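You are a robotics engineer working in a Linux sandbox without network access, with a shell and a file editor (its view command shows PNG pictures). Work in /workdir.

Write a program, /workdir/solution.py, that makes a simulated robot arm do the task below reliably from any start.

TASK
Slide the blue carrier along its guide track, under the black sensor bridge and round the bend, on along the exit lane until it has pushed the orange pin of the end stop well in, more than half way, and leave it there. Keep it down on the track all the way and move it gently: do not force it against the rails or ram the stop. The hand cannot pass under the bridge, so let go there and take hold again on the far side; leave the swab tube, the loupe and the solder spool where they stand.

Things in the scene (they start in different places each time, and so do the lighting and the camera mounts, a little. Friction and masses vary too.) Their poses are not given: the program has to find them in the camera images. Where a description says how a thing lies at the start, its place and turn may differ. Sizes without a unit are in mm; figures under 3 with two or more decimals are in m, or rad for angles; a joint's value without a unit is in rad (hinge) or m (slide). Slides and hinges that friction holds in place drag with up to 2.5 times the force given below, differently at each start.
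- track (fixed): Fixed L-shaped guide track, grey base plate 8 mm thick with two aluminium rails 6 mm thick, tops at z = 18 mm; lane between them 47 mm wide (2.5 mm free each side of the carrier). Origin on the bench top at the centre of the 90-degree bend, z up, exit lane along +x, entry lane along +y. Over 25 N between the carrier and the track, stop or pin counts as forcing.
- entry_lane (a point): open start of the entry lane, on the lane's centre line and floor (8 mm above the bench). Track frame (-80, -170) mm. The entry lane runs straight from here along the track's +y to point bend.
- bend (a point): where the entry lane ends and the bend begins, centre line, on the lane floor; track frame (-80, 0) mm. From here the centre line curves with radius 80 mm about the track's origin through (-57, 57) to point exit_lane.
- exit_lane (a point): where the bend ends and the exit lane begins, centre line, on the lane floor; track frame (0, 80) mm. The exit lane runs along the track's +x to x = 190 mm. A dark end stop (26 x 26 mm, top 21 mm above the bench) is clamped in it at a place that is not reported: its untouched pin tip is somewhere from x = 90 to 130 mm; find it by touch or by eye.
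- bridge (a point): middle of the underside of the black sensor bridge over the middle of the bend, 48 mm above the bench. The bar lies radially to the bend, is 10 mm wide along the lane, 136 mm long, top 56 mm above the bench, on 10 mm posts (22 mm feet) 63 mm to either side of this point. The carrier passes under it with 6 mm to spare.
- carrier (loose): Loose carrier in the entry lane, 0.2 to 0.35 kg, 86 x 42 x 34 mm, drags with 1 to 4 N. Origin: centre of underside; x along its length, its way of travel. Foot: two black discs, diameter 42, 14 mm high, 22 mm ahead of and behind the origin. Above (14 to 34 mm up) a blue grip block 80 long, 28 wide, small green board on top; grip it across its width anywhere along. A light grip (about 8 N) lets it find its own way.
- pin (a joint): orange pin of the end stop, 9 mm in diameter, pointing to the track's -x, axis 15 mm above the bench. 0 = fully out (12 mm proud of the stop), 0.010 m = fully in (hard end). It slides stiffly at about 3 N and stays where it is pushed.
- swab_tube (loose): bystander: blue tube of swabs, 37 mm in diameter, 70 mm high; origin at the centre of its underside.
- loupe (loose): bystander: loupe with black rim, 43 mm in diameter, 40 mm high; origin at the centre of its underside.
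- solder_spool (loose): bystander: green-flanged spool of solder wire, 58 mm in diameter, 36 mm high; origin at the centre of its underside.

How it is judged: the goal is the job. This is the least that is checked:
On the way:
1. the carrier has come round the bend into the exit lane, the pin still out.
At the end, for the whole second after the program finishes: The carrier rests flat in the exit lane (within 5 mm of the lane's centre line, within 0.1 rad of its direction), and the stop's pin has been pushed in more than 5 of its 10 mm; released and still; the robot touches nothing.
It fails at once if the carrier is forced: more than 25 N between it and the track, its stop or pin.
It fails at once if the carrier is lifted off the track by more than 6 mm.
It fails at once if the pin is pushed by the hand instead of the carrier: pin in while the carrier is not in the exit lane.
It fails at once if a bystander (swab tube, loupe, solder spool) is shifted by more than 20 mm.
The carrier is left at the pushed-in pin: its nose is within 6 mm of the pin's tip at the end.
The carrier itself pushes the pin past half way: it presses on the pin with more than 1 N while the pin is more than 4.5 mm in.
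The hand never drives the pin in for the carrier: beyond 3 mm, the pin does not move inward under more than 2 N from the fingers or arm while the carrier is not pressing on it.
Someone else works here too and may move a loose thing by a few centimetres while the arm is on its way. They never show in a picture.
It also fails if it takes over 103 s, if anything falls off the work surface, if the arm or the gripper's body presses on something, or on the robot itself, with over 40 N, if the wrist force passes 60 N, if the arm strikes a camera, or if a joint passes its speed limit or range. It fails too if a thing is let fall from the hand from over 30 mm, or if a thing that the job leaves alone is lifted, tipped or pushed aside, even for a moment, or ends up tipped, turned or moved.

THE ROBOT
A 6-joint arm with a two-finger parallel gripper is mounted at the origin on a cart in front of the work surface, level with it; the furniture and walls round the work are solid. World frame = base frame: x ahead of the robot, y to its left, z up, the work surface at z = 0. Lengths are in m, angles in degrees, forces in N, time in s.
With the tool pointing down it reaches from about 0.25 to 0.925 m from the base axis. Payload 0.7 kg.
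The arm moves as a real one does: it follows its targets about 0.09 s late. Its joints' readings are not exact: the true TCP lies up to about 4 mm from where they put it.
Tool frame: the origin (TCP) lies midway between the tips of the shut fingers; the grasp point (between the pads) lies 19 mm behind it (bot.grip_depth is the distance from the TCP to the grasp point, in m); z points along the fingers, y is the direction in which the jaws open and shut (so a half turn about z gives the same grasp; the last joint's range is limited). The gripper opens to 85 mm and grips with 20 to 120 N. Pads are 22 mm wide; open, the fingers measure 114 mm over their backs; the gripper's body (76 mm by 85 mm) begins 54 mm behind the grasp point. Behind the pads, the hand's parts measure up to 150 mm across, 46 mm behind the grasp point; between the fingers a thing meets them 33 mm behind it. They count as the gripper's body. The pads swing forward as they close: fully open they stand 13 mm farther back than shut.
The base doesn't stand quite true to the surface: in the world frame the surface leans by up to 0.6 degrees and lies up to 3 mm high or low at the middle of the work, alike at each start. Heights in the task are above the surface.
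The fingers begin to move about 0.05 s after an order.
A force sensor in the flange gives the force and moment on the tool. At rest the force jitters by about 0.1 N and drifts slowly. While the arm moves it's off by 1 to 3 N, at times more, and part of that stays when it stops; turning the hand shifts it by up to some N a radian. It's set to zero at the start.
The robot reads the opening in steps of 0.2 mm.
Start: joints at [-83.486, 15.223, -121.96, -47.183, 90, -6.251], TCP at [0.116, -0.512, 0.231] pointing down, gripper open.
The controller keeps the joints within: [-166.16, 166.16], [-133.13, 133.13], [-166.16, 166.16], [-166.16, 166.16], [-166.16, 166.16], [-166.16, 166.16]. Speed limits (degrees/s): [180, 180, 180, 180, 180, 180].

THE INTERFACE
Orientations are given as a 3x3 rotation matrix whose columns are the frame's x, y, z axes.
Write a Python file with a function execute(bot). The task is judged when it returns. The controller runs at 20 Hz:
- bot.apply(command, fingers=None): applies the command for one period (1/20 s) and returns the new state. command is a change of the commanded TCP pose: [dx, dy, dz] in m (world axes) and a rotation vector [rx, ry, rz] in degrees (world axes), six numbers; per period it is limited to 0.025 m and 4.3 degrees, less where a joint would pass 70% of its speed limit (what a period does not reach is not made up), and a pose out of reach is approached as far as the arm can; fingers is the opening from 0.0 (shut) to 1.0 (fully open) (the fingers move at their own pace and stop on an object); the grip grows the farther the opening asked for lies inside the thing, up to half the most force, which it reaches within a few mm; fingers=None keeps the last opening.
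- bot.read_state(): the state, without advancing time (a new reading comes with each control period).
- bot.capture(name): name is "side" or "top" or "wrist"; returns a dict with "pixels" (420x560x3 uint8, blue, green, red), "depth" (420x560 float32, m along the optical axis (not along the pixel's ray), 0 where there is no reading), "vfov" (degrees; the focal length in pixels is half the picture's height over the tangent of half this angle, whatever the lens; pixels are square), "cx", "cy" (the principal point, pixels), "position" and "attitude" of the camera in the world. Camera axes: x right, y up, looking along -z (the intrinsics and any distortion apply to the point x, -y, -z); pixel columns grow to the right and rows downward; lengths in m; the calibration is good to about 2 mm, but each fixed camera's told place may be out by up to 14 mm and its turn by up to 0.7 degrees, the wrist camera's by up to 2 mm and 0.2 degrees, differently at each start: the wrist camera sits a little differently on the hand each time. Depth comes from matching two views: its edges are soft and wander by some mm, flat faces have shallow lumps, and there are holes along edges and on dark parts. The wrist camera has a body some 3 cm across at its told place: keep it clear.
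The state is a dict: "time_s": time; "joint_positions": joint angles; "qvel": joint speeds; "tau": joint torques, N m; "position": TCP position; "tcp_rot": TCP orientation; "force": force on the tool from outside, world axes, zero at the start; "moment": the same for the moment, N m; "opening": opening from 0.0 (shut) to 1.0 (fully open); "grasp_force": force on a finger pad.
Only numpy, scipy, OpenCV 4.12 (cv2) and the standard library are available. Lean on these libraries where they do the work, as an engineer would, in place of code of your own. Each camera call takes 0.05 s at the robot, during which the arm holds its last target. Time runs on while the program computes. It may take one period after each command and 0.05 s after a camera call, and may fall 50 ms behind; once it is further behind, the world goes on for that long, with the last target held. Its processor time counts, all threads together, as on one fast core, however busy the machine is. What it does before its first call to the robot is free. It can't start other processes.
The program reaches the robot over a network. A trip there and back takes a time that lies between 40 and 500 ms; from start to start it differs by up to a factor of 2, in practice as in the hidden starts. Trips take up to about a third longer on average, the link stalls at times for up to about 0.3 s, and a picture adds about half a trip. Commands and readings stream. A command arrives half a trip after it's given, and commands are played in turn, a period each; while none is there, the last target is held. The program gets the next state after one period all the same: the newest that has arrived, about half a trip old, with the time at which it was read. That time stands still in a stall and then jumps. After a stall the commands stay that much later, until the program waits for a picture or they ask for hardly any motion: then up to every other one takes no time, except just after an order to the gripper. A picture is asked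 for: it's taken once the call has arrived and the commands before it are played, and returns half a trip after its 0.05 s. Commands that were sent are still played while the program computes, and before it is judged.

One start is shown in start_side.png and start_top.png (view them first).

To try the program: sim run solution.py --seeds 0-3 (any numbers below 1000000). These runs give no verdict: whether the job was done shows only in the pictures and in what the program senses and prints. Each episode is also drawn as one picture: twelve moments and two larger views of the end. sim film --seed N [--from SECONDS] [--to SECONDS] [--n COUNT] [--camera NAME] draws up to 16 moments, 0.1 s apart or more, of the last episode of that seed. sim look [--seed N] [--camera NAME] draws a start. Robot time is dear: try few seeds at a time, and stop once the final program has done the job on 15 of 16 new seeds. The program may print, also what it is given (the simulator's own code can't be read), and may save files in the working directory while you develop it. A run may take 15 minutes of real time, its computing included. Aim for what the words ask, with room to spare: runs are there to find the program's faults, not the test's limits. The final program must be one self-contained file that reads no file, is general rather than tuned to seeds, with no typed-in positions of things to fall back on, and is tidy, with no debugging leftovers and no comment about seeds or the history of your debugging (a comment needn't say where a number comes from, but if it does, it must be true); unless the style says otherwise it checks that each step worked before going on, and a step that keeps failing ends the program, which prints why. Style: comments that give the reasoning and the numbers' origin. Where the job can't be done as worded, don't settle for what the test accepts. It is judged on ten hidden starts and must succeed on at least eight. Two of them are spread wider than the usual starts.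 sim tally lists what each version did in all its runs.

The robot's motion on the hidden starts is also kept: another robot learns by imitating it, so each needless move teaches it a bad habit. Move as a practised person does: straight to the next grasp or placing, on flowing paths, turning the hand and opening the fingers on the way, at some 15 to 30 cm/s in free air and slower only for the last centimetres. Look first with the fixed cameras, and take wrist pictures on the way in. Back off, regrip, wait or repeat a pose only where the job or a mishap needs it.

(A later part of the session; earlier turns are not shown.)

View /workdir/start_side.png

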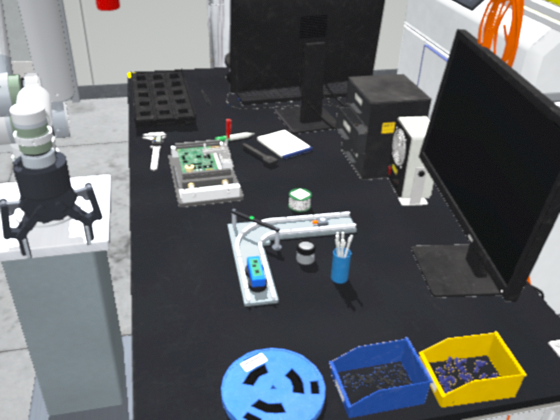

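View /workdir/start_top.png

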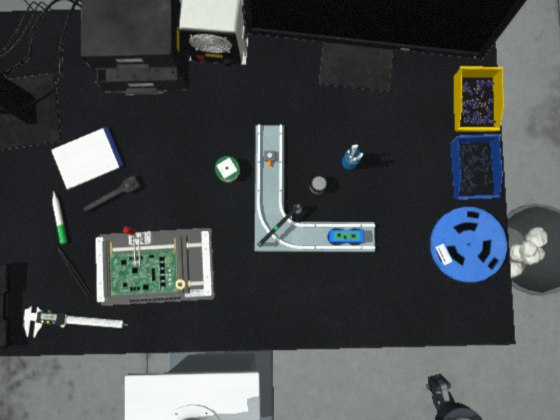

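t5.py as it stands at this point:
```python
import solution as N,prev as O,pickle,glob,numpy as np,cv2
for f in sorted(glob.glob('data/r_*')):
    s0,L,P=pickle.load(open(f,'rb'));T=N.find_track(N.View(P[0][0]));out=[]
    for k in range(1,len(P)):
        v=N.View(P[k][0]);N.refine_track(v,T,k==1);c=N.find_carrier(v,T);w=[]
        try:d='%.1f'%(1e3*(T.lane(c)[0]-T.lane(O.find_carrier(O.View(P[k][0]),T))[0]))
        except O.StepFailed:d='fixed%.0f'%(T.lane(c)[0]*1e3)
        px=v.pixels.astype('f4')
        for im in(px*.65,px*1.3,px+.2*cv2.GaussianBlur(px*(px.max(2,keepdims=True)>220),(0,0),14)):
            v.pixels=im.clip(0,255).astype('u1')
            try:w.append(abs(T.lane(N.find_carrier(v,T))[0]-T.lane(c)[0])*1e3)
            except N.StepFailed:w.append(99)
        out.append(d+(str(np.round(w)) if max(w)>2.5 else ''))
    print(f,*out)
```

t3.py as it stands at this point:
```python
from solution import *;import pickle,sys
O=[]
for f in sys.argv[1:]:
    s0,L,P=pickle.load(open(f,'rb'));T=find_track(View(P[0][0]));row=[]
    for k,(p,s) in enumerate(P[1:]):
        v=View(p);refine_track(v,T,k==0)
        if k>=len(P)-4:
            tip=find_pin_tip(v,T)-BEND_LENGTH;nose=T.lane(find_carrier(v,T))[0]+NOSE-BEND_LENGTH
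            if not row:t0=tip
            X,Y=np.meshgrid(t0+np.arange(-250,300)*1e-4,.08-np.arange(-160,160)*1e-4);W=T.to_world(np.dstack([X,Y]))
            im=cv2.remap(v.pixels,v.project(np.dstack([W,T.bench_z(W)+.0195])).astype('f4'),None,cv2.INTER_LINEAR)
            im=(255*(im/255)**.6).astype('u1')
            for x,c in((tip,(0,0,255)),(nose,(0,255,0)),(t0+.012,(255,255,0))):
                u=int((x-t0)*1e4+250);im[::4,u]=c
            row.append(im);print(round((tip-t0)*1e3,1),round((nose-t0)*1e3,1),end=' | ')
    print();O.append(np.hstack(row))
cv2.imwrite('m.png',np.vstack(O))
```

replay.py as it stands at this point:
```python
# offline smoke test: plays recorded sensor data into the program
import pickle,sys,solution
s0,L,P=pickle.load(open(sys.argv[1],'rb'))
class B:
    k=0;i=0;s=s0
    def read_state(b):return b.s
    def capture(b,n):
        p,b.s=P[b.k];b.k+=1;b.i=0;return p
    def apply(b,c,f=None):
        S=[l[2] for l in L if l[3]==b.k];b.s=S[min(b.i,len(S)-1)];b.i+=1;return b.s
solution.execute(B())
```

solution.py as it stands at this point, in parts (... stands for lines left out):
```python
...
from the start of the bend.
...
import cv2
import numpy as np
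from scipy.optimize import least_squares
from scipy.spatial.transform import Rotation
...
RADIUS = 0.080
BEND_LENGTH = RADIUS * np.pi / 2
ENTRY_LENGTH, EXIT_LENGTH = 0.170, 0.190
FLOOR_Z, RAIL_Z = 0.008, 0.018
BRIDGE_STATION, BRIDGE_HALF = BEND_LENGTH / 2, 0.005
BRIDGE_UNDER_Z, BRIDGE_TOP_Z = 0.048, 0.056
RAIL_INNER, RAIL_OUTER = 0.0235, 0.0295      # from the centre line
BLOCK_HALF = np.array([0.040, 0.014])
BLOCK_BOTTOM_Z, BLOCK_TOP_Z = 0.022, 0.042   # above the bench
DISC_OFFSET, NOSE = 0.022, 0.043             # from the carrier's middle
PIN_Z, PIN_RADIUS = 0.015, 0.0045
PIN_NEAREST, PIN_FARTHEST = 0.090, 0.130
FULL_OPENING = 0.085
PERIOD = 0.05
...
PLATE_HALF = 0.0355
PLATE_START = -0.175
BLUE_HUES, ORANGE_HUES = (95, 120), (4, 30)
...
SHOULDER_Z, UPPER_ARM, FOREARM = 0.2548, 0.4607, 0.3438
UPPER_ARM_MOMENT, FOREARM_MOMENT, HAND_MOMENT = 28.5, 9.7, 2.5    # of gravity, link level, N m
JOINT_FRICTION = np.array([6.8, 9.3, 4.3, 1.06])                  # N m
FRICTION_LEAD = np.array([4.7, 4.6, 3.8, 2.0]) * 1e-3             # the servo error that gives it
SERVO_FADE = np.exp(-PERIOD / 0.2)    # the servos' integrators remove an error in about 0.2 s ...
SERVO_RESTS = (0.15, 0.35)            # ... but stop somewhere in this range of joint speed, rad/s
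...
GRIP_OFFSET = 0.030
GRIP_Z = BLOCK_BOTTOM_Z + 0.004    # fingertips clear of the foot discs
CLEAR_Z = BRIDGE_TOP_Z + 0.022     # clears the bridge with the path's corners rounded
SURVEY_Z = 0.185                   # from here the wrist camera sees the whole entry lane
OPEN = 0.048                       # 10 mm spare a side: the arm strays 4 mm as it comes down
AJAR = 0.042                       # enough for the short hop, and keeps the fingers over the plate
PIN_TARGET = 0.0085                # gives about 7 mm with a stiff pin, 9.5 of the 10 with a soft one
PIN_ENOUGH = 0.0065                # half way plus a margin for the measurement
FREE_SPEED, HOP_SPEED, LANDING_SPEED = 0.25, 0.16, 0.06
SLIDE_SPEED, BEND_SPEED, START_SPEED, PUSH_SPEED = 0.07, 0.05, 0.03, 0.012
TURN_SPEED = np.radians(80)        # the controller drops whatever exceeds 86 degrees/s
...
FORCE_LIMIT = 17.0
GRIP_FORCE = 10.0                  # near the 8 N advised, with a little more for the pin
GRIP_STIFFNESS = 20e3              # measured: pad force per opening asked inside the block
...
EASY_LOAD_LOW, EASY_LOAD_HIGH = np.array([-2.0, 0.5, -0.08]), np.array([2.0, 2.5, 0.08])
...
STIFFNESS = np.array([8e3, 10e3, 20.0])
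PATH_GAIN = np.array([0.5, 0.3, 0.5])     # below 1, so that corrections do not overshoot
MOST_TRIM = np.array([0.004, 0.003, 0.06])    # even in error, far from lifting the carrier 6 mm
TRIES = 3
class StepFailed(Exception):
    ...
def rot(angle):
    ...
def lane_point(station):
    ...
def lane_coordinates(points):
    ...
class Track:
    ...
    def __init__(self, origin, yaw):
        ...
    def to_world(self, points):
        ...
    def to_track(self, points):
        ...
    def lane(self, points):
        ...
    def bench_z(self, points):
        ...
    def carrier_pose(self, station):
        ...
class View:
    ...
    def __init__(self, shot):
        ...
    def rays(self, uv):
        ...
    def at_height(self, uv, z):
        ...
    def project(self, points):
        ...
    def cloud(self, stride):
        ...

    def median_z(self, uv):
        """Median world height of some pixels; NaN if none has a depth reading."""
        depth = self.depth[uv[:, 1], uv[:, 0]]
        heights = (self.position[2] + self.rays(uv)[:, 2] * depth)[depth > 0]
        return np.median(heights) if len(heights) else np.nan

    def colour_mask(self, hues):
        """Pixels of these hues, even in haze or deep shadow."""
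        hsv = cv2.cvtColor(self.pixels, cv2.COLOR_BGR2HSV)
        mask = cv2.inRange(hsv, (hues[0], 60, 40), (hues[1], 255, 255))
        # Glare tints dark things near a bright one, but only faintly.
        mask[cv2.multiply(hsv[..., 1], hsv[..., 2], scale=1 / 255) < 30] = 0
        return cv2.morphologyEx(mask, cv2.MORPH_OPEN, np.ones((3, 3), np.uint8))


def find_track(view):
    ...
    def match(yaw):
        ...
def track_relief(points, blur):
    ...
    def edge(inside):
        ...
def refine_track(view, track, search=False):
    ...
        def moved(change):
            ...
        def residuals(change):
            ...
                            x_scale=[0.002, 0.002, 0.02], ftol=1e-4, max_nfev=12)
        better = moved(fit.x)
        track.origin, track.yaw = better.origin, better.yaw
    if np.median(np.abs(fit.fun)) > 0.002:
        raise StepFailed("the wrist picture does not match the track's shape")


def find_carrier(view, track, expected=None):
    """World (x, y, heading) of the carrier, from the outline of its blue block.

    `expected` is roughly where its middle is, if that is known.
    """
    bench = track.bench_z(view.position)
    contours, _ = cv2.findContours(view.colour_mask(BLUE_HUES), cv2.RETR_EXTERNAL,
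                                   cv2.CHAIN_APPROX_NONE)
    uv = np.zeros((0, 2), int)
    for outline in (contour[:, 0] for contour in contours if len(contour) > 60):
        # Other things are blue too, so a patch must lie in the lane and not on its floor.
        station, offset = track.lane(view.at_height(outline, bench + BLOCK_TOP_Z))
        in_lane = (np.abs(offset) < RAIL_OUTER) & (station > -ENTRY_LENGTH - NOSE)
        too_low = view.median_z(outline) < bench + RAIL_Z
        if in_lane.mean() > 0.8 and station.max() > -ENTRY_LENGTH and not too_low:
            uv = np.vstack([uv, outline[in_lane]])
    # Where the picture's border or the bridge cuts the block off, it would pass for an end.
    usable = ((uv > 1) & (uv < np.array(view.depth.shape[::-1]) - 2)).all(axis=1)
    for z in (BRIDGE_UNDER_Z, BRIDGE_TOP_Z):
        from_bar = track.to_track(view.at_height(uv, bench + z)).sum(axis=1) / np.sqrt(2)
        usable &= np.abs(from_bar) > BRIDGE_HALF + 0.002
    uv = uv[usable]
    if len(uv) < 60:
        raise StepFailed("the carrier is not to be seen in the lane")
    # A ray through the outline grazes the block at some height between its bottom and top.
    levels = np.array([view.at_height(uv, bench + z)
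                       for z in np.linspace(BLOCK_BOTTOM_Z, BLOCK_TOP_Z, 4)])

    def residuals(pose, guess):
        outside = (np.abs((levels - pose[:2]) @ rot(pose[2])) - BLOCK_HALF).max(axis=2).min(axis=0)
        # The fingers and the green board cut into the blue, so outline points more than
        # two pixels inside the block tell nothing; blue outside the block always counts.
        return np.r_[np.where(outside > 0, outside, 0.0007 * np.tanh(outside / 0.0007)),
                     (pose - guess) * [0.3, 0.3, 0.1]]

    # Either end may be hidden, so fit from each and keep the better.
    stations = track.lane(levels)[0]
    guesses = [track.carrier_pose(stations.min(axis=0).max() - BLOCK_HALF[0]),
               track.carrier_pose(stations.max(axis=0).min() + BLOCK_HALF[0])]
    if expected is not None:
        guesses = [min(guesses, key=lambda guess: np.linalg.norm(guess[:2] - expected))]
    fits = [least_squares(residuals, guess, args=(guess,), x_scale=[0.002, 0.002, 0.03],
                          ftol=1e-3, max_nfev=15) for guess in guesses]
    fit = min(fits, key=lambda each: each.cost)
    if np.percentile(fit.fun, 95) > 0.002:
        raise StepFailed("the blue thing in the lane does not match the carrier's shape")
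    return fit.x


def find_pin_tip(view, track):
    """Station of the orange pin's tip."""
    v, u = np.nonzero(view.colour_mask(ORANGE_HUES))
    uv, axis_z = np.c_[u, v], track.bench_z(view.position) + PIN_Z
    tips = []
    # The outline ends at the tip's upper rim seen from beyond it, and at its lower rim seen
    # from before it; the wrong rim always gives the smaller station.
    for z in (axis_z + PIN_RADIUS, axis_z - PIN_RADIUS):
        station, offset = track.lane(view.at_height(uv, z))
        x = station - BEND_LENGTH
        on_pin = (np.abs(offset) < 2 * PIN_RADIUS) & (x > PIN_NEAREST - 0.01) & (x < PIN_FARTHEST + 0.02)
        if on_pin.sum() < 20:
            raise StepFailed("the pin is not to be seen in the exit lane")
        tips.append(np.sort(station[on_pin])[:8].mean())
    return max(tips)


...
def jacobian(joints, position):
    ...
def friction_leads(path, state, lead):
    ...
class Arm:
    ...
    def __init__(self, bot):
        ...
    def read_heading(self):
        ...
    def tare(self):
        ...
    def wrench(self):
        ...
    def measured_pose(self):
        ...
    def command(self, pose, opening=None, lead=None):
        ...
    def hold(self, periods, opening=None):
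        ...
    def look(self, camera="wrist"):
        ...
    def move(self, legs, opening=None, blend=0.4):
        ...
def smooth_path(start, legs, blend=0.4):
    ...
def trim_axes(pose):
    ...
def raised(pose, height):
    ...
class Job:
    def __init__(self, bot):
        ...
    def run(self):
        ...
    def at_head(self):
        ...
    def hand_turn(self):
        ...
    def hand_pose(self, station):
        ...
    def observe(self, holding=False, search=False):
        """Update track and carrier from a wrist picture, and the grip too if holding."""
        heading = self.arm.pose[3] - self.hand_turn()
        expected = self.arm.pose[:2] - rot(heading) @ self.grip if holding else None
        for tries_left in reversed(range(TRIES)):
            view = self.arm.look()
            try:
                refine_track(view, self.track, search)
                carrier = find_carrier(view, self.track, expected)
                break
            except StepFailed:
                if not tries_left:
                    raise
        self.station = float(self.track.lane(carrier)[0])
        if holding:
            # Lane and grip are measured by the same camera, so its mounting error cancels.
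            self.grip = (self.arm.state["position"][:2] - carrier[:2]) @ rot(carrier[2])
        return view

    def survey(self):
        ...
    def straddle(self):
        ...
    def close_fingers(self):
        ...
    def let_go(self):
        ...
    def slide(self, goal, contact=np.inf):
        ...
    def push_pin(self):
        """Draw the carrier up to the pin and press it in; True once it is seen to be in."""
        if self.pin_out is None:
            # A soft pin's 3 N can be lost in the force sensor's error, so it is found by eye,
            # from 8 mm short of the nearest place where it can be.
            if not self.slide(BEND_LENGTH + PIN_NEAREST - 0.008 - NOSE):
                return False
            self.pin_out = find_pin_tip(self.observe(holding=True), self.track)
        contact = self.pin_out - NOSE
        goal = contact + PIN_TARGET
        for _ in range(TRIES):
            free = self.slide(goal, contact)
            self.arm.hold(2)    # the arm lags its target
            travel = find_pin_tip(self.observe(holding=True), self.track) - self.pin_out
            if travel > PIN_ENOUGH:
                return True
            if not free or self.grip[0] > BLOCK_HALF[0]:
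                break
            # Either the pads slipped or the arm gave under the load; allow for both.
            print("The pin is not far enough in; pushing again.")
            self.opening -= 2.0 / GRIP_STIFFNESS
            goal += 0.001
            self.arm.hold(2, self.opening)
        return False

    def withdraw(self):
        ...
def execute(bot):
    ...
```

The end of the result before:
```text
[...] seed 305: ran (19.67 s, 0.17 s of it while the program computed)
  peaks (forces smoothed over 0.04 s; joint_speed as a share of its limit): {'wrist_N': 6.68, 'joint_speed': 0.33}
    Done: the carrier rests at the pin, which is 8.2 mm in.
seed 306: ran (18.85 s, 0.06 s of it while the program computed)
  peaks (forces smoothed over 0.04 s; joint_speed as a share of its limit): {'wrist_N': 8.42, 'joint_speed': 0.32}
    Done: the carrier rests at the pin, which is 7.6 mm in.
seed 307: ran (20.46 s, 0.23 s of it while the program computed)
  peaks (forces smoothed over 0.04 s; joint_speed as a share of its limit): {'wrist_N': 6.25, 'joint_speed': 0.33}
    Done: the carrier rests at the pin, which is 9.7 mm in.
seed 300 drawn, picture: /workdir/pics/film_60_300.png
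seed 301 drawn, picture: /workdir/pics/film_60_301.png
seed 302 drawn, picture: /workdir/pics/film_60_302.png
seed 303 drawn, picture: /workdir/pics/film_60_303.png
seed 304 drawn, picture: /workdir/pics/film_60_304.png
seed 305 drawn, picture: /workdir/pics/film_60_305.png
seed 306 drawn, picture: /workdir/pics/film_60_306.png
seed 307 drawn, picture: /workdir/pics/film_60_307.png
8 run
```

```bash
cd /workdir; cat solution.py harness.py > dev.py; (sim run dev.py --seeds 206; sim run dev.py --seeds 302) | tee out.txt | cut -c1-130; cat > t6.py <<'E'
from solution import *;import pickle,sys
O=[]
for f in sys.argv[1:]:
    s0,L,P=pickle.load(open(f,'rb'))
    for k in range(1,min(len(P),9)):
        v=View(P[k][0]);im=v.pixels.copy();cv2.drawContours(im,cv2.findContours(v.colour_mask(BLUE_HUES),0,1)[0],-1,(0,255,255));O.append(cv2.resize(im[40:400,270:450],None,fx=1.6,fy=1.6))
O+=[O[0]*0]*(-len(O)%7);cv2.imwrite('m.png',np.vstack([np.hstack(O[i:i+7]) for i in range(0,len(O),7)]))
E
python3 t6.py $(grep -o 'data/r_.*pkl' out.txt)
```

View /workdir/m.png

```text
seed 206: ran (7.27 s, 0.07 s of it while the program computed)
  peaks (forces smoothed over 0.04 s; joint_speed as a share of its limit): {'wrist_N': 5.71, 'joint_speed': 0.34}
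  printed:
    t3.06 {'search': True} o [ 511.  -246.8] yaw -1.55 st -112.4 grip [-30.   0.] bz -0.6 err [-0.6 -0.8  1.2] op 47.9 gf 0.0 cpu 
    t4.83 {} o [ 511.1 -247.2] yaw -1.84 st -112.5 grip [-30.   0.] bz -0.9 err [ 0.6 -0.9  1. ] op 47.9 gf 0.0 cpu 0.05
    Stopped: the blue thing in the lane does not match the carrier's shape.
    data/r_374998.pkl
seed 206 drawn, picture: /workdir/pics/film_61_206.png
1 run
seed 302: ran (19.69 s, 0.05 s of it while the program computed)
  peaks (forces smoothed over 0.04 s; joint_speed as a share of its limit): {'wrist_N': 10.89, 'joint_speed': 0.33}
  printed:
    t3.26 {'search': True} o [ 493.7 -183.4] yaw 4.95 st -107.0 grip [-30.   0.] bz -1.5 err [-0.7 -0.7  1.6] op 47.9 gf 0.0 cpu 0
    t4.87 {} o [ 493.6 -183.5] yaw 4.83 st -106.7 grip [-30.   0.] bz -0.9 err [ 0.3 -0.3  0.6] op 47.9 gf 0.0 cpu 0.07
    t5.53 {'holding': True} o [ 493.7 -183.6] yaw 4.76 st -106.6 grip [-30.8  -0.9] bz -0.8 err [ 0.1 -0.4  0.6] op 27.7 gf 8.6 cp
       slide Fmin [-1.  -1.4 -1.3] mean [ 1.9 -0.2  3.7] max [ 4.5  1.2 10.1] dz 0.0 0.1 trim [-0.2  1.6 -1.5]
    t9.50 {} o [ 491.4 -183.2] yaw 4.37 st 64.6 grip [-30.8  -0.9] bz -0.1 err [-0.9  0.5 -0.9] op 42.0 gf 0.0 cpu 0.08
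    t11.37 {} o [ 491.9 -183.6] yaw 4.71 st 67.7 grip [30.  -0.9] bz -0.0 err [-0.2  0.   0.4] op 42.0 gf 0.0 cpu 0.05
    t12.02 {'holding': True} o [ 491.7 -183.6] yaw 4.59 st 64.1 grip [30.9 -0.2] bz -0.0 err [ 0.2 -0.1  0.6] op 27.7 gf 11.9 cpu 
       slide Fmin [-0.3 -3.2 -3. ] mean [ 1.6 -1.1  1.7] max [3.5 0.8 7.9] dz -0.4 0.7 trim [ 0.1 -0.4 -3.2]
    t14.73 {'holding': True} o [ 492.2 -182.1] yaw 4.95 st 164.6 grip [31.2 -0.8] bz -0.2 err [ 0.3 -0.4  0.6] op 27.7 gf 11.1 cpu
       slide Fmin [-0.  -1.3 -1.4] mean [ 3.4 -0.4  1.7] max [7.9 0.6 6.5] dz -0.0 0.2 trim [0.1 0.2 0. ]
    t17.23 {'holding': True} o [ 491.9 -182. ] yaw 4.76 st 212.6 grip [31.2 -0.7] bz -0.1 err [-1.7 -0.2 -0.6] op 27.7 gf 10.8 cpu
    t18.33 {} o [ 492.3 -182.6] yaw 5.02 st 212.3 grip [31.2 -0.7] bz -0.3 err [ 0.  -0.2  0.4] op 42.0 gf 0.0 cpu 0.04
    Done: the carrier rests at the pin, which is 8.2 mm in.
    data/r_379139.pkl
seed 302 drawn, picture: /workdir/pics/film_62_302.png
1 run
```

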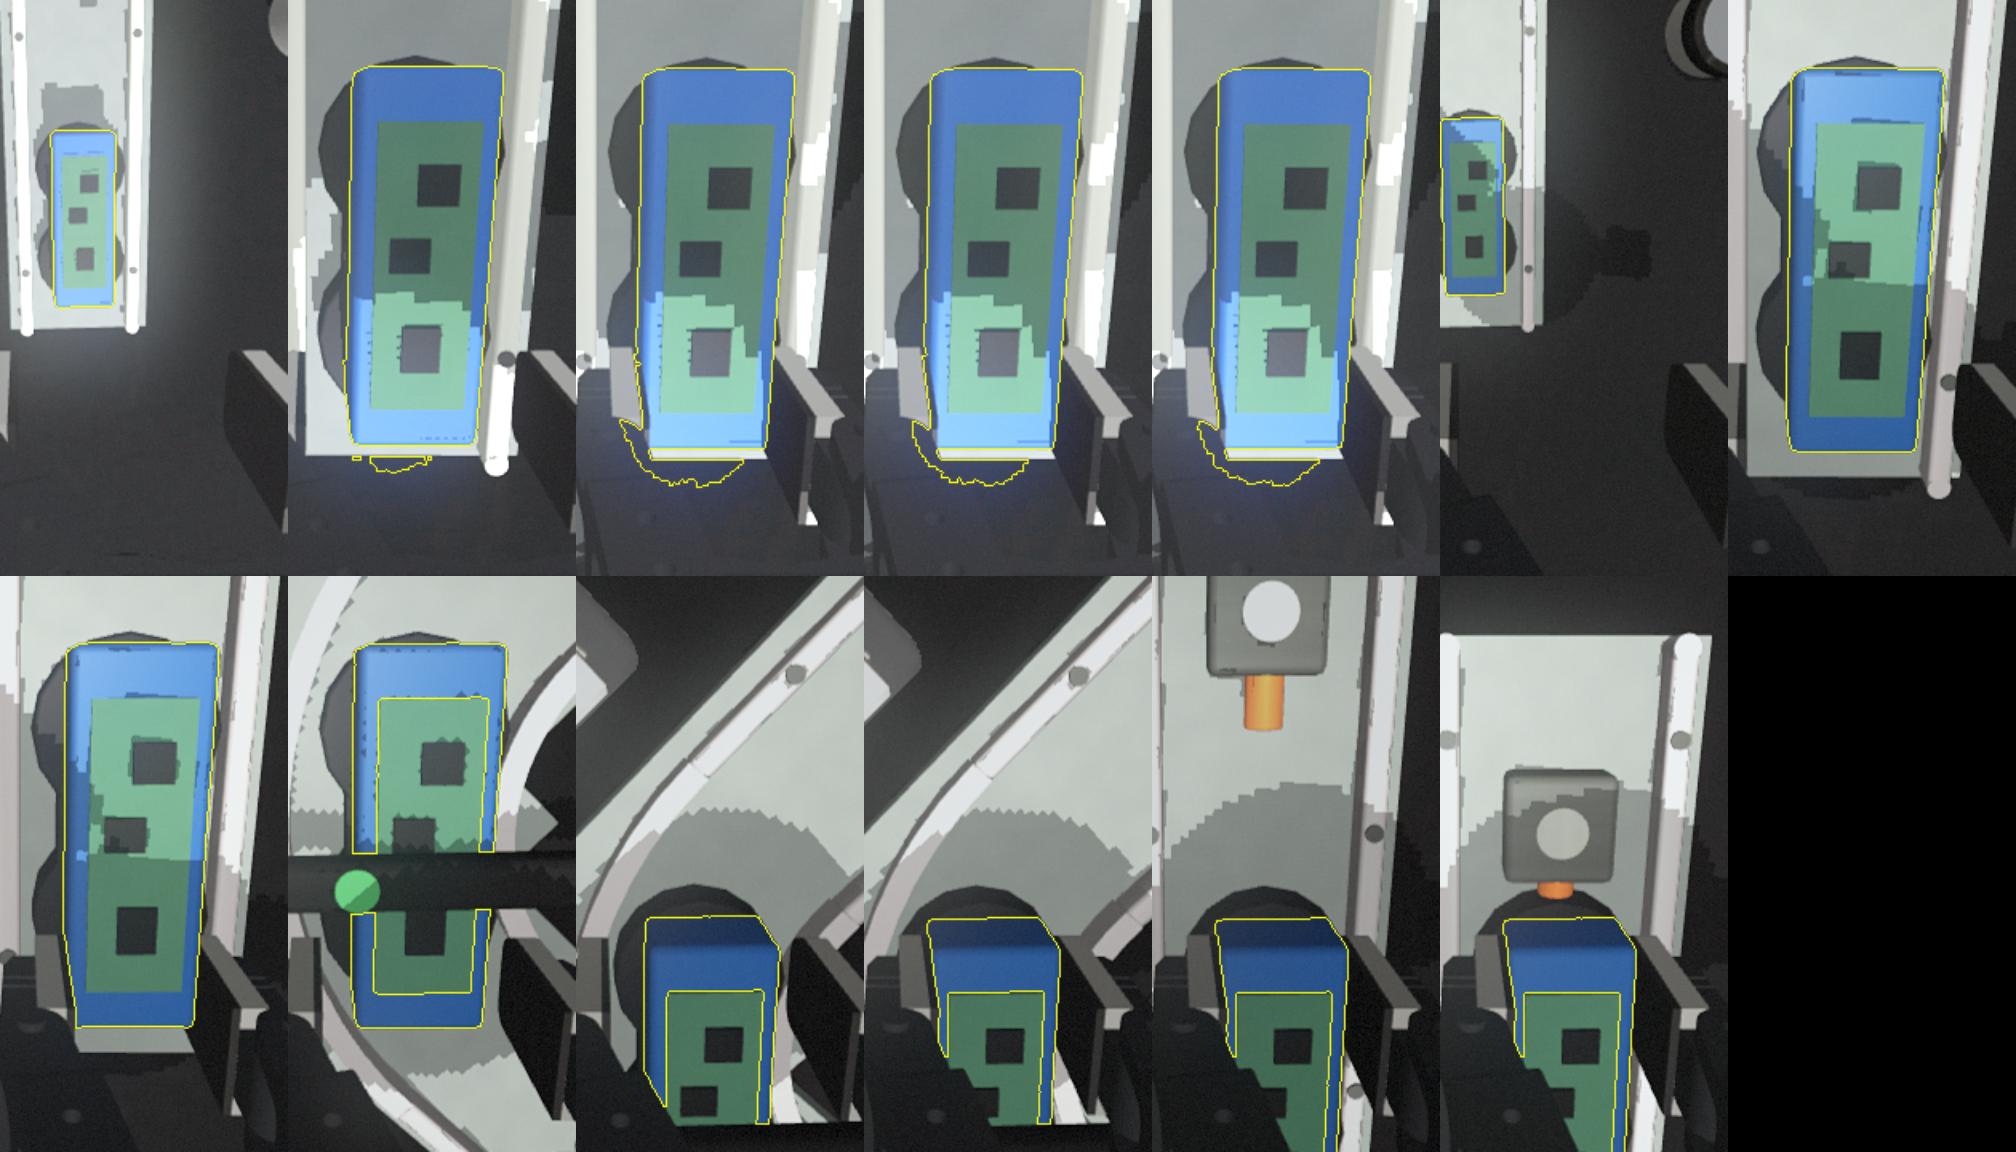

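```bash
cd /workdir; cp solution.py prev.py; python3 - <<'E'
s=open('solution.py').read()
def rep(a,b):
    global s
    assert a in s,a
    s=s.replace(a,b)
rep('''def find_carrier(view, track, expected=None):
    """World (x, y, heading) of the carrier, from the outline of its blue block.

    `expected` is roughly where its middle is, if that is known.
    """''','''def find_carrier(view, track):
    """World (x, y, heading) of the carrier, from the outline of its blue block."""''')
rep("        heading = self.arm.pose[3] - self.hand_turn()\n        expected = self.arm.pose[:2] - rot(heading) @ self.grip if holding else None\n","")
rep("self.track, expected)","self.track)")
rep("    uv = uv[usable]\n",'''    # The glow round a brightly lit block fades out gradually; the block's own edge is sharp.
    blueness = view.pixels[..., 0].astype(np.int16) - view.pixels[..., 2]
    contrast = cv2.morphologyEx(cv2.blur(blueness, (3, 3)), cv2.MORPH_GRADIENT, np.ones((5, 5), np.uint8))
    uv = uv[usable & (contrast[uv[:, 1], uv[:, 0]] > 20)]
''')
a=s.index("    def residuals(pose, guess)");b=s.index("def find_pin_tip")
s=s[:a]+'''    def beyond_faces(pose):
        """How far each outline point lies beyond the block's ends and sides, per level."""
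        return np.abs((levels - pose[:2]) @ rot(pose[2])) - BLOCK_HALF

    def end_support(station):
        """Outline points on the block's ends, less those beyond them. One end may be hidden."""
        beyond = beyond_faces(track.carrier_pose(station))[..., 0].min(axis=0)
        return np.exp(-(beyond / 0.0015) ** 2).sum() - np.count_nonzero(beyond > 0.002)

    stations = np.median(track.lane(levels[-1])[0]) + np.arange(-0.042, 0.042, 0.0015)
    guess = track.carrier_pose(max(stations, key=end_support))

    def residuals(change):
        outside = beyond_faces(guess + change).max(axis=2).min(axis=0)
        # The fingers and the green board cut into the blue, so points more than a few pixels
        # inside the block tell nothing. Points outside count as far as its play in the lane.
        reach = np.where(outside > 0, 0.003, 0.001)
        return np.r_[reach * np.tanh(outside / reach), change * [0.3, 0.3, 0.1]]

    fit = least_squares(residuals, np.zeros(3), x_scale=[0.0005, 0.0005, 0.01], ftol=1e-3, max_nfev=15)
    if np.mean(fit.fun > 0.002) > 0.2 or np.count_nonzero(np.abs(fit.fun) < 0.0007) < 50:
        raise StepFailed("the blue thing in the lane does not match the carrier's shape")
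    return guess + fit.x


'''+s[b:]
open('solution.py','w').write(s)
E
sed -i 's/>2.5 else/>1.5 else/' t5.py; python3 t5.py; python3 - <<'E'
from solution import *;import pickle,glob,time
for f in sorted(glob.glob('data/r_*')):
    s0,L,P=pickle.load(open(f,'rb'));T=find_track(View(P[0][0]));o=[]
    for k in range(1,len(P)):
        v=View(P[k][0]);refine_track(v,T,k==1);t=time.process_time();c=find_carrier(v,T);t=time.process_time()-t
        o.append('%.1f'%(T.lane(c)[0]*1e3)+('(%.1f)'%(((P[k][1]['position'][:2]-c[:2])@rot(c[2]))[1]*1e3) if P[k][1]['grasp_force']>3 else ''))
    print(*o,round(t,3))
E
```

```text
data/r_352330.pkl 1.6 0.1 0.1 0.1 -0.1 -0.1 -0.0 -0.0 -0.0
data/r_355546.pkl 0.9 0.3 0.2 0.2 -0.1 -0.1 -0.0 -0.0 0.1
data/r_361011.pkl -0.1[2. 0. 0.] -0.0 0.2 0.2 1.7 1.7 0.2 0.1 -0.1 -0.1 -0.0 -0.0 -0.0 0.0
data/r_361445.pkl 1.3[2. 0. 0.] 0.1 0.1 0.1 -0.0 -0.1 -0.0 -0.0 -0.0
data/r_362749.pkl -0.2 0.1 0.2 0.2 -0.0 -0.0 -0.0 -0.0 -0.0
data/r_366973.pkl -0.2 0.1 0.1 0.1 -0.0 -0.1 -0.0 -0.0 -0.0
data/r_370734.pkl 0.3 0.0 0.0 0.1 0.0 -0.0[57.  0.  0.] -0.0[36.  0.  0.] -0.0 0.0
data/r_374998.pkl 0.1 0.1 fixed-113 fixed-113 fixed-113
data/r_375237.pkl 0.3 0.1 0.1 0.1 -0.1 -0.1 -0.0 -0.0 0.0
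data/r_379139.pkl 1.5[2. 0. 0.] 0.2 0.1 0.2 -3.6 -0.2[99.  0.  0.] -0.0[29.  0.  0.] -0.0 -0.0[3. 0. 0.]
data/r_381369.pkl 0.8 0.3 0.3 -1.4 -0.0 -0.1 -0.0 -0.0 0.0
data/r_382057.pkl 0.2 0.2 0.2 -0.2 -0.1 -0.1 -0.0 -0.0 -0.0
data/r_385907.pkl 1.5[2. 0. 0.] 0.3 0.3 0.3 -0.0 -0.1 -0.0 -0.0 0.0
data/r_389575.pkl -0.3 0.2 0.2 0.2 -0.2 -0.1 -0.0 -0.0 0.0
data/r_392145.pkl 1.1 0.2 0.1
-96.0 -97.6 -97.7(-1.2) 64.1 63.8 63.7(-1.4) 164.8(-1.4) 215.9(-1.1) 216.0 0.01
-93.5 -94.0 -94.3(-0.9) 64.0 63.2 63.3(-1.1) 164.6(-1.0) 205.7(-0.9) 205.9 0.01
-111.7 -113.3 -112.7 -112.5(0.6) 35.6 35.5 34.5(0.5) 64.2 63.7 63.7(0.5) 164.2(0.5) 213.1(0.6) 217.5(0.6) 217.6 0.01
-101.1 -102.4 -102.5(-1.5) 64.1 63.7 63.6(-1.8) 164.7(-1.7) 182.9(-1.6) 182.6 0.011
-100.7 -101.7 -101.6(-0.3) 64.1 63.4 63.4(-0.5) 164.4(-0.4) 182.4(-0.4) 182.5 0.012
-90.7 -92.1 -92.0(-0.3) 63.1 62.7 62.9(-0.4) 164.7(-0.3) 206.5(-0.2) 206.2 0.01
-115.0 -114.9 -115.0(0.3) 63.6 61.6 61.6(2.3) 164.6(-0.6) 195.4(-0.5) 195.6 0.011
-112.3 -112.4 -112.8(-1.1) -112.8(-1.0) -112.8(-1.0) 0.013
-89.4 -90.0 -90.1(-0.6) 64.9 64.4 64.4(-0.7) 164.2(-0.6) 189.8(-0.5) 189.9 0.011
-105.6 -106.6 -106.5(-0.7) 64.8 64.1 64.0(-0.9) 164.6(-0.8) 212.6(-0.6) 212.3 0.01
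-84.1 -84.4 -84.3(-1.2) 62.5 61.9 61.9(-1.5) 165.0(-1.4) 212.6(-1.3) 213.0 0.011
-100.2 -100.0 -99.9(-1.9) 63.6 62.1 61.9(-2.2) 163.6(-2.1) 202.0(-2.1) 201.9 0.01
-100.8 -101.8 -101.7(-0.6) 63.6 62.8 62.6(-0.8) 164.6(-0.7) 214.3(-0.7) 214.5 0.013
-98.8 -99.3 -99.4(-0.7) 63.8 62.9 62.8(-0.8) 165.0(-0.8) 208.5(-0.7) 208.5 0.01
-82.8 -83.7 -84.0(-0.2) 0.012
```

```bash
cd /workdir; cp solution.py prev.py; python3 - <<'E'
s=open('solution.py').read()
def rep(a,b):
    global s
    assert a in s,a
    s=s.replace(a,b)
rep("colour_mask(self, hues)","colour_mask(self, hues, least_chroma)");rep("60, 40)","60, 25)");rep("/ 255) < 30]","/ 255) < least_chroma]")
rep("view.colour_mask(BLUE_HUES)","blue");rep("    contours, _ = cv2.findContours(blue, cv2.RETR_EXTERNAL,\n                                   cv2","    blue = view.colour_mask(BLUE_HUES, 15)    # low: in the hand's shadow the front face is dark\n    contours, _ = cv2.findContours(blue, cv2.RETR_EXTERNAL, cv2")
rep("(ORANGE_HUES)","(ORANGE_HUES, 35)");rep("]] > 20)","]] > 12)")
open('solution.py','w').write(s)
E
sed -i 's/>1.5 else/>2.2 else/' t5.py; python3 t5.py; python3 t3.py data/r_352330.pkl data/r_361445.pkl data/r_370734.pkl data/r_379139.pkl; python3 replay.py data/r_375237.pkl
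```

```text
data/r_352330.pkl -0.0 -0.0 0.2 0.0 0.1 0.0 -0.0 0.0 0.0
data/r_355546.pkl 0.0 -0.0 0.0 0.2 0.4 0.1 0.4 0.2 0.0
data/r_361011.pkl -0.2 0.3 0.1 0.0 -0.0 -0.0 0.0 0.0 0.3 0.4 0.3 0.4 0.4 0.0
data/r_361445.pkl 0.0 0.0 -0.0 0.1 0.1 0.0 0.0 0.0 0.5
data/r_362749.pkl -0.0 0.0 0.1 0.1 0.1 0.1 0.3 0.2 0.4
data/r_366973.pkl -0.0 0.0 0.0 0.1 0.4 -0.0 0.0 0.0 0.5
data/r_370734.pkl -0.0 -0.0 0.0 -0.0 0.2 0.1 0.3 0.2 0.2
data/r_374998.pkl 0.0 -0.0 0.4 -0.0 -0.0
data/r_375237.pkl 0.0 0.1 0.0 0.2 0.1 0.2 0.2 0.1 0.1
data/r_379139.pkl -0.1 0.0 0.0 0.0 0.2 0.3 0.3 0.1 0.4
data/r_381369.pkl -0.0 0.1 0.1 0.1 0.2 0.2 0.1 0.3 0.2
data/r_382057.pkl -0.0 0.0 0.0 0.0 0.0 0.1 0.0 0.0 0.0
data/r_385907.pkl -0.0 0.0 0.0 0.0 0.0 0.3 0.1 0.3 0.0
data/r_389575.pkl -0.0 0.1 0.1 0.0 0.2 0.3 0.3 0.3 0.2
data/r_392145.pkl -0.0 0.0 0.1
0.0 -42.5 | 9.8 8.6 | 9.8 8.7 | 
0.0 -11.8 | 7.2 6.3 | 7.1 6.6 | 
0.0 -22.5 | 9.3 8.2 | 9.5 8.4 | 
0.0 -40.8 | 8.1 7.0 | 8.2 7.0 | 
Done: the carrier rests at the pin, which is 7.7 mm in.
```

```bash
cd /workdir; sim run solution.py --seeds 206 | tee out.txt | grep -v 'printed\|drawn'; grep -q Done out.txt && sim run solution.py --seeds 400-407 | tee out.txt | grep -v 'printed\|drawn'; [ $(grep -c Done out.txt) = 8 ] && sim run solution.py --seeds 408-415 | grep -v 'printed\|drawn'
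```

```text
seed 206: ran (19.77 s, 0.05 s of it while the program computed)
  peaks (forces smoothed over 0.04 s; joint_speed as a share of its limit): {'wrist_N': 6.76, 'joint_speed': 0.34}
    Done: the carrier rests at the pin, which is 8.2 mm in.
1 run
seed 400: ran (19.69 s, 0.05 s of it while the program computed)
  peaks (forces smoothed over 0.04 s; joint_speed as a share of its limit): {'wrist_N': 6.72, 'joint_speed': 0.35}
    Done: the carrier rests at the pin, which is 8.6 mm in.
seed 401: ran (19.12 s, 0.07 s of it while the program computed)
  peaks (forces smoothed over 0.04 s; joint_speed as a share of its limit): {'wrist_N': 8.58, 'joint_speed': 0.34}
    Done: the carrier rests at the pin, which is 7.6 mm in.
seed 402: ran (20.09 s, 0.32 s of it while the program computed)
  peaks (forces smoothed over 0.04 s; joint_speed as a share of its limit): {'wrist_N': 7.09, 'joint_speed': 0.33}
    Done: the carrier rests at the pin, which is 8.0 mm in.
seed 403: ran (18.85 s)
  peaks (forces smoothed over 0.04 s; joint_speed as a share of its limit): {'wrist_N': 5.05, 'joint_speed': 0.34}
    Done: the carrier rests at the pin, which is 9.8 mm in.
seed 404: ran (19.82 s, 0.05 s of it while the program computed)
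  peaks (forces smoothed over 0.04 s; joint_speed as a share of its limit): {'wrist_N': 6.52, 'joint_speed': 0.35}
    Done: the carrier rests at the pin, which is 8.3 mm in.
seed 405: ran (19.57 s, 0.12 s of it while the program computed)
  peaks (forces smoothed over 0.04 s; joint_speed as a share of its limit): {'wrist_N': 5.6, 'joint_speed': 0.34}
    Done: the carrier rests at the pin, which is 9.2 mm in.
seed 406: ran (19.62 s, 0.12 s of it while the program computed)
  peaks (forces smoothed over 0.04 s; joint_speed as a share of its limit): {'wrist_N': 6.06, 'joint_speed': 0.33}
    Done: the carrier rests at the pin, which is 8.0 mm in.
seed 407: ran (19.85 s, 0.26 s of it while the program computed)
  peaks (forces smoothed over 0.04 s; joint_speed as a share of its limit): {'wrist_N': 9.62, 'joint_speed': 0.32}
    Done: the carrier rests at the pin, which is 7.7 mm in.
8 run
seed 408: ran (19.75 s)
  peaks (forces smoothed over 0.04 s; joint_speed as a share of its limit): {'wrist_N': 16.8, 'joint_speed': 0.35}
    Done: the carrier rests at the pin, which is 7.4 mm in.
seed 409: ran (19.56 s)
  peaks (forces smoothed over 0.04 s; joint_speed as a share of its limit): {'wrist_N': 7.68, 'joint_speed': 0.34}
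    Done: the carrier rests at the pin, which is 8.2 mm in.
seed 410: ran (19.71 s, 0.3 s of it while the program computed)
  peaks (forces smoothed over 0.04 s; joint_speed as a share of its limit): {'wrist_N': 8.37, 'joint_speed': 0.35}
    Done: the carrier rests at the pin, which is 8.4 mm in.
seed 411: ran (20.39 s, 0.17 s of it while the program computed)
  peaks (forces smoothed over 0.04 s; joint_speed as a share of its limit): {'wrist_N': 10.13, 'joint_speed': 0.34}
    Done: the carrier rests at the pin, which is 7.6 mm in.
seed 412: ran (19.61 s, 0.08 s of it while the program computed)
  peaks (forces smoothed over 0.04 s; joint_speed as a share of its limit): {'wrist_N': 5.47, 'joint_speed': 0.32}
    Done: the carrier rests at the pin, which is 9.7 mm in.
seed 413: ran (18.84 s, 0.08 s of it while the program computed)
  peaks (forces smoothed over 0.04 s; joint_speed as a share of its limit): {'wrist_N': 11.11, 'joint_speed': 0.31}
    Done: the carrier rests at the pin, which is 7.7 mm in.
seed 414: ran (19.06 s, 0.05 s of it while the program computed)
  peaks (forces smoothed over 0.04 s; joint_speed as a share of its limit): {'wrist_N': 5.19, 'joint_speed': 0.35}
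    Done: the carrier rests at the pin, which is 9.7 mm in.
seed 415: ran (20.23 s, 0.13 s of it while the program computed)
  peaks (forces smoothed over 0.04 s; joint_speed as a share of its limit): {'wrist_N': 9.5, 'joint_speed': 0.32}
    Done: the carrier rests at the pin, which is 9.3 mm in.
8 run
```

```bash
cd /workdir; python3 - <<'E'
import cv2,glob,numpy as np
I=[]
for s in range(400,416):
    im=cv2.imread(glob.glob(f'pics/film_*_{s}.png')[0])[675:];I.append(np.hstack([im[100:400,250:450],im[100:400,790:1090]]))
cv2.imwrite('m.png',np.vstack([np.hstack(I[i:i+4]) for i in range(0,16,4)]))
E
cat solution.py harness.py > dev.py; sim run dev.py --seeds 408 | grep -v '^    t[0-9]'; sim tally; awk 'length>110' solution.py; sed -n '/^def find_carrier/,/^def find_pin/p' solution.py
```

View /workdir/m.png

```text
seed 408: ran (19.82 s, 0.12 s of it while the program computed)
  peaks (forces smoothed over 0.04 s; joint_speed as a share of its limit): {'wrist_N': 15.87, 'joint_speed': 0.35}
  printed:
       slide Fmin [-1.2 -1.7  0.6] mean [ 1.5 -0.   3.2] max [3.1 1.4 5. ] dz -0.1 0.0 trim [-0.3  0.6 -2. ]
       slide Fmin [-1.6 -3.  -5.6] mean [ 0.8 -0.3  0.6] max [3.1 1.3 8. ] dz -0.2 0.8 trim [  0.1  -1.1 -10.9]
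       slide Fmin [ 0.3 -1.6  2.5] mean [ 4.2 -0.1  5.4] max [10.   1.2 12.2] dz -0.2 0.0 trim [ 0.3  0.8 -0.2]
    Done: the carrier rests at the pin, which is 7.1 mm in.
    data/r_367557.pkl
seed 408 drawn, picture: /workdir/pics/film_80_408.png
1 run
versions 1-10: 26 runs
version 11, dev.py: 1 runs, on seeds 38; peak wrist force 6 N, highest fall 0 mm, largest shift of a thing to be left alone 0 mm
version 12, dev.py: 1 runs, on seeds 31; peak wrist force 7 N, highest fall 0 mm, largest shift of a thing to be left alone 0 mm
version 13, dev.py: 3 runs, on seeds 6-8; peak wrist force 15 N, highest fall 0 mm, largest shift of a thing to be left alone 0 mm
version 14, dev.py: 2 runs, on seeds 8,100; peak wrist force 19 N, highest fall 0 mm, largest shift of a thing to be left alone 0 mm
version 15, solution.py: 4 runs, on seeds 100-103; peak wrist force 18 N, highest fall 0 mm, largest shift of a thing to be left alone 0 mm
version 16, dev.py: 5 runs, on seeds 2-4,100,206; peak wrist force 12 N, highest fall 0 mm, largest shift of a thing to be left alone 0 mm
version 17, solution.py: 8 runs, on seeds 200-207; peak wrist force 13 N, highest fall 0 mm, largest shift of a thing to be left alone 0 mm
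version 18, dev.py: 1 runs, on seeds 201; peak wrist force 8 N, highest fall 0 mm, largest shift of a thing to be left alone 0 mm
version 19, solution.py: 9 runs, on seeds 206,300-307; peak wrist force 11 N, highest fall 0 mm, largest shift of a thing to be left alone 0 mm
version 20, dev.py: 2 runs, on seeds 206,302; peak wrist force 11 N, highest fall 0 mm, largest shift of a thing to be left alone 0 mm
version 21, solution.py as it stands: 17 runs, on seeds 206,400-415; peak wrist force 17 N, highest fall 0 mm, largest shift of a thing to be left alone 0 mm
version 22, dev.py: 1 runs, on seeds 408; peak wrist force 16 N, highest fall 0 mm, largest shift of a thing to be left alone 0 mm
def find_carrier(view, track):
    """World (x, y, heading) of the carrier, from the outline of its blue block."""
    bench = track.bench_z(view.position)
    blue = view.colour_mask(BLUE_HUES, 15)    # low: in the hand's shadow the front face is dark
    contours, _ = cv2.findContours(blue, cv2.RETR_EXTERNAL, cv2.CHAIN_APPROX_NONE)
    uv = np.zeros((0, 2), int)
    for outline in (contour[:, 0] for contour in contours if len(contour) > 60):
        # Other things are blue too, so a patch must lie in the lane and not on its floor.
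        station, offset = track.lane(view.at_height(outline, bench + BLOCK_TOP_Z))
        in_lane = (np.abs(offset) < RAIL_OUTER) & (station > -ENTRY_LENGTH - NOSE)
        too_low = view.median_z(outline) < bench + RAIL_Z
        if in_lane.mean() > 0.8 and station.max() > -ENTRY_LENGTH and not too_low:
            uv = np.vstack([uv, outline[in_lane]])
    # Where the picture's border or the bridge cuts the block off, it would pass for an end.
    usable = ((uv > 1) & (uv < np.array(view.depth.shape[::-1]) - 2)).all(axis=1)
    for z in (BRIDGE_UNDER_Z, BRIDGE_TOP_Z):
        from_bar = track.to_track(view.at_height(uv, bench + z)).sum(axis=1) / np.sqrt(2)
        usable &= np.abs(from_bar) > BRIDGE_HALF + 0.002
    # The glow round a brightly lit block fades out gradually; the block's own edge is sharp.
    blueness = view.pixels[..., 0].astype(np.int16) - view.pixels[..., 2]
    contrast = cv2.morphologyEx(cv2.blur(blueness, (3, 3)), cv2.MORPH_GRADIENT, np.ones((5, 5), np.uint8))
    uv = uv[usable & (contrast[uv[:, 1], uv[:, 0]] > 12)]
    if len(uv) < 60:
        raise StepFailed("the carrier is not to be seen in the lane")
    # A ray through the outline grazes the block at some height between its bottom and top.
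    levels = np.array([view.at_height(uv, bench + z)
                       for z in np.linspace(BLOCK_BOTTOM_Z, BLOCK_TOP_Z, 4)])

    def beyond_faces(pose):
        """How far each outline point lies beyond the block's ends and sides, per level."""
        return np.abs((levels - pose[:2]) @ rot(pose[2])) - BLOCK_HALF

    def end_support(station):
        """Outline points on the block's ends, less those beyond them. One end may be hidden."""
        beyond = beyond_faces(track.carrier_pose(station))[..., 0].min(axis=0)
        return np.exp(-(beyond / 0.0015) ** 2).sum() - np.count_nonzero(beyond > 0.002)

    stations = np.median(track.lane(levels[-1])[0]) + np.arange(-0.042, 0.042, 0.0015)
    guess = track.carrier_pose(max(stations, key=end_support))

    def residuals(change):
        outside = beyond_faces(guess + change).max(axis=2).min(axis=0)
        # The fingers and the green board cut into the blue, so points more than a few pixels
        # inside the block tell nothing. Points outside count as far as its play in the lane.
        reach = np.where(outside > 0, 0.003, 0.001)
        return np.r_[reach * np.tanh(outside / reach), change * [0.3, 0.3, 0.1]]

    fit = least_squares(residuals, np.zeros(3), x_scale=[0.0005, 0.0005, 0.01], ftol=1e-3, max_nfev=15)
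    if np.mean(fit.fun > 0.002) > 0.2 or np.count_nonzero(np.abs(fit.fun) < 0.0007) < 50:
        raise StepFailed("the blue thing in the lane does not match the carrier's shape")
    return guess + fit.x


def find_pin_tip(view, track):
```

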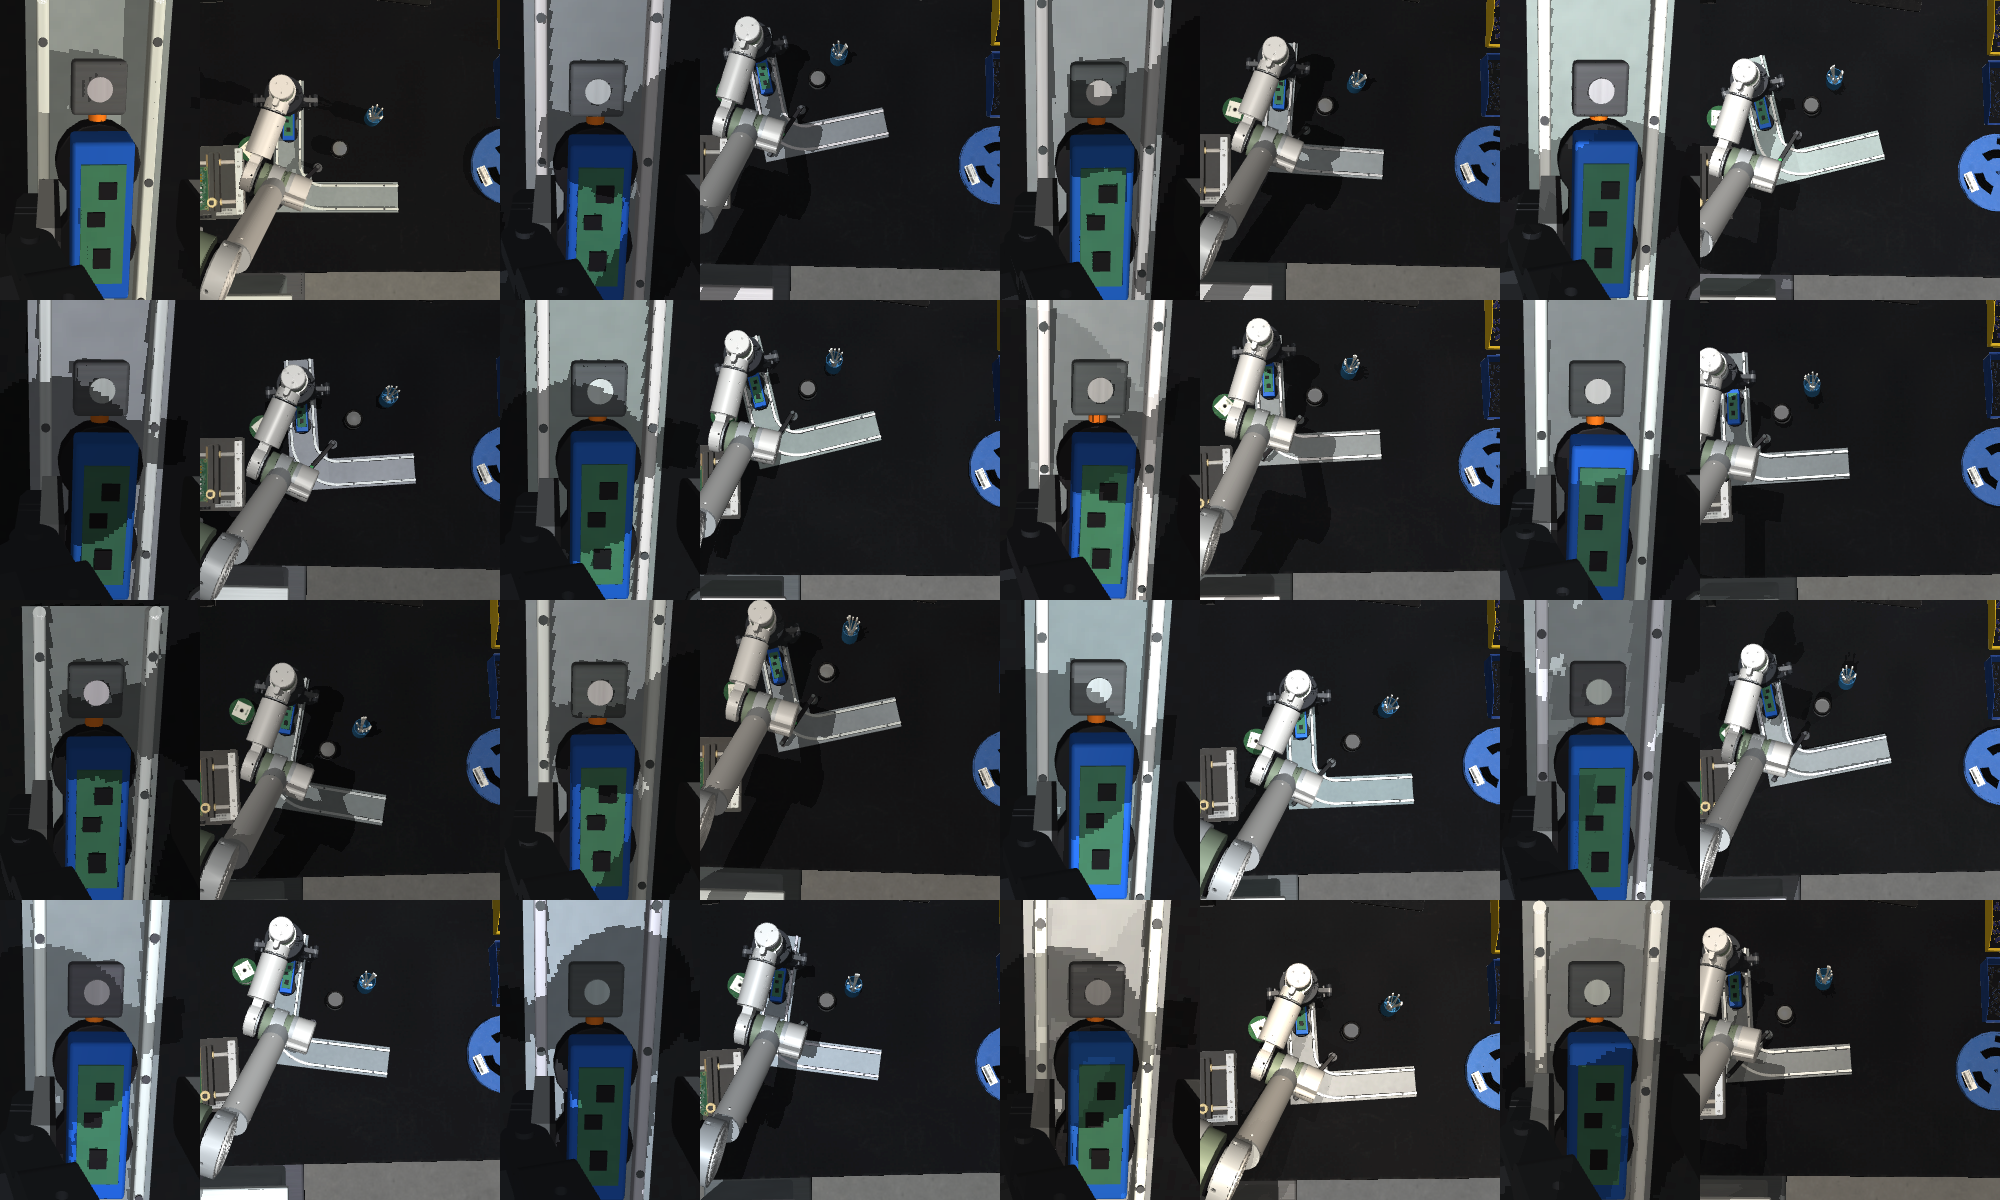

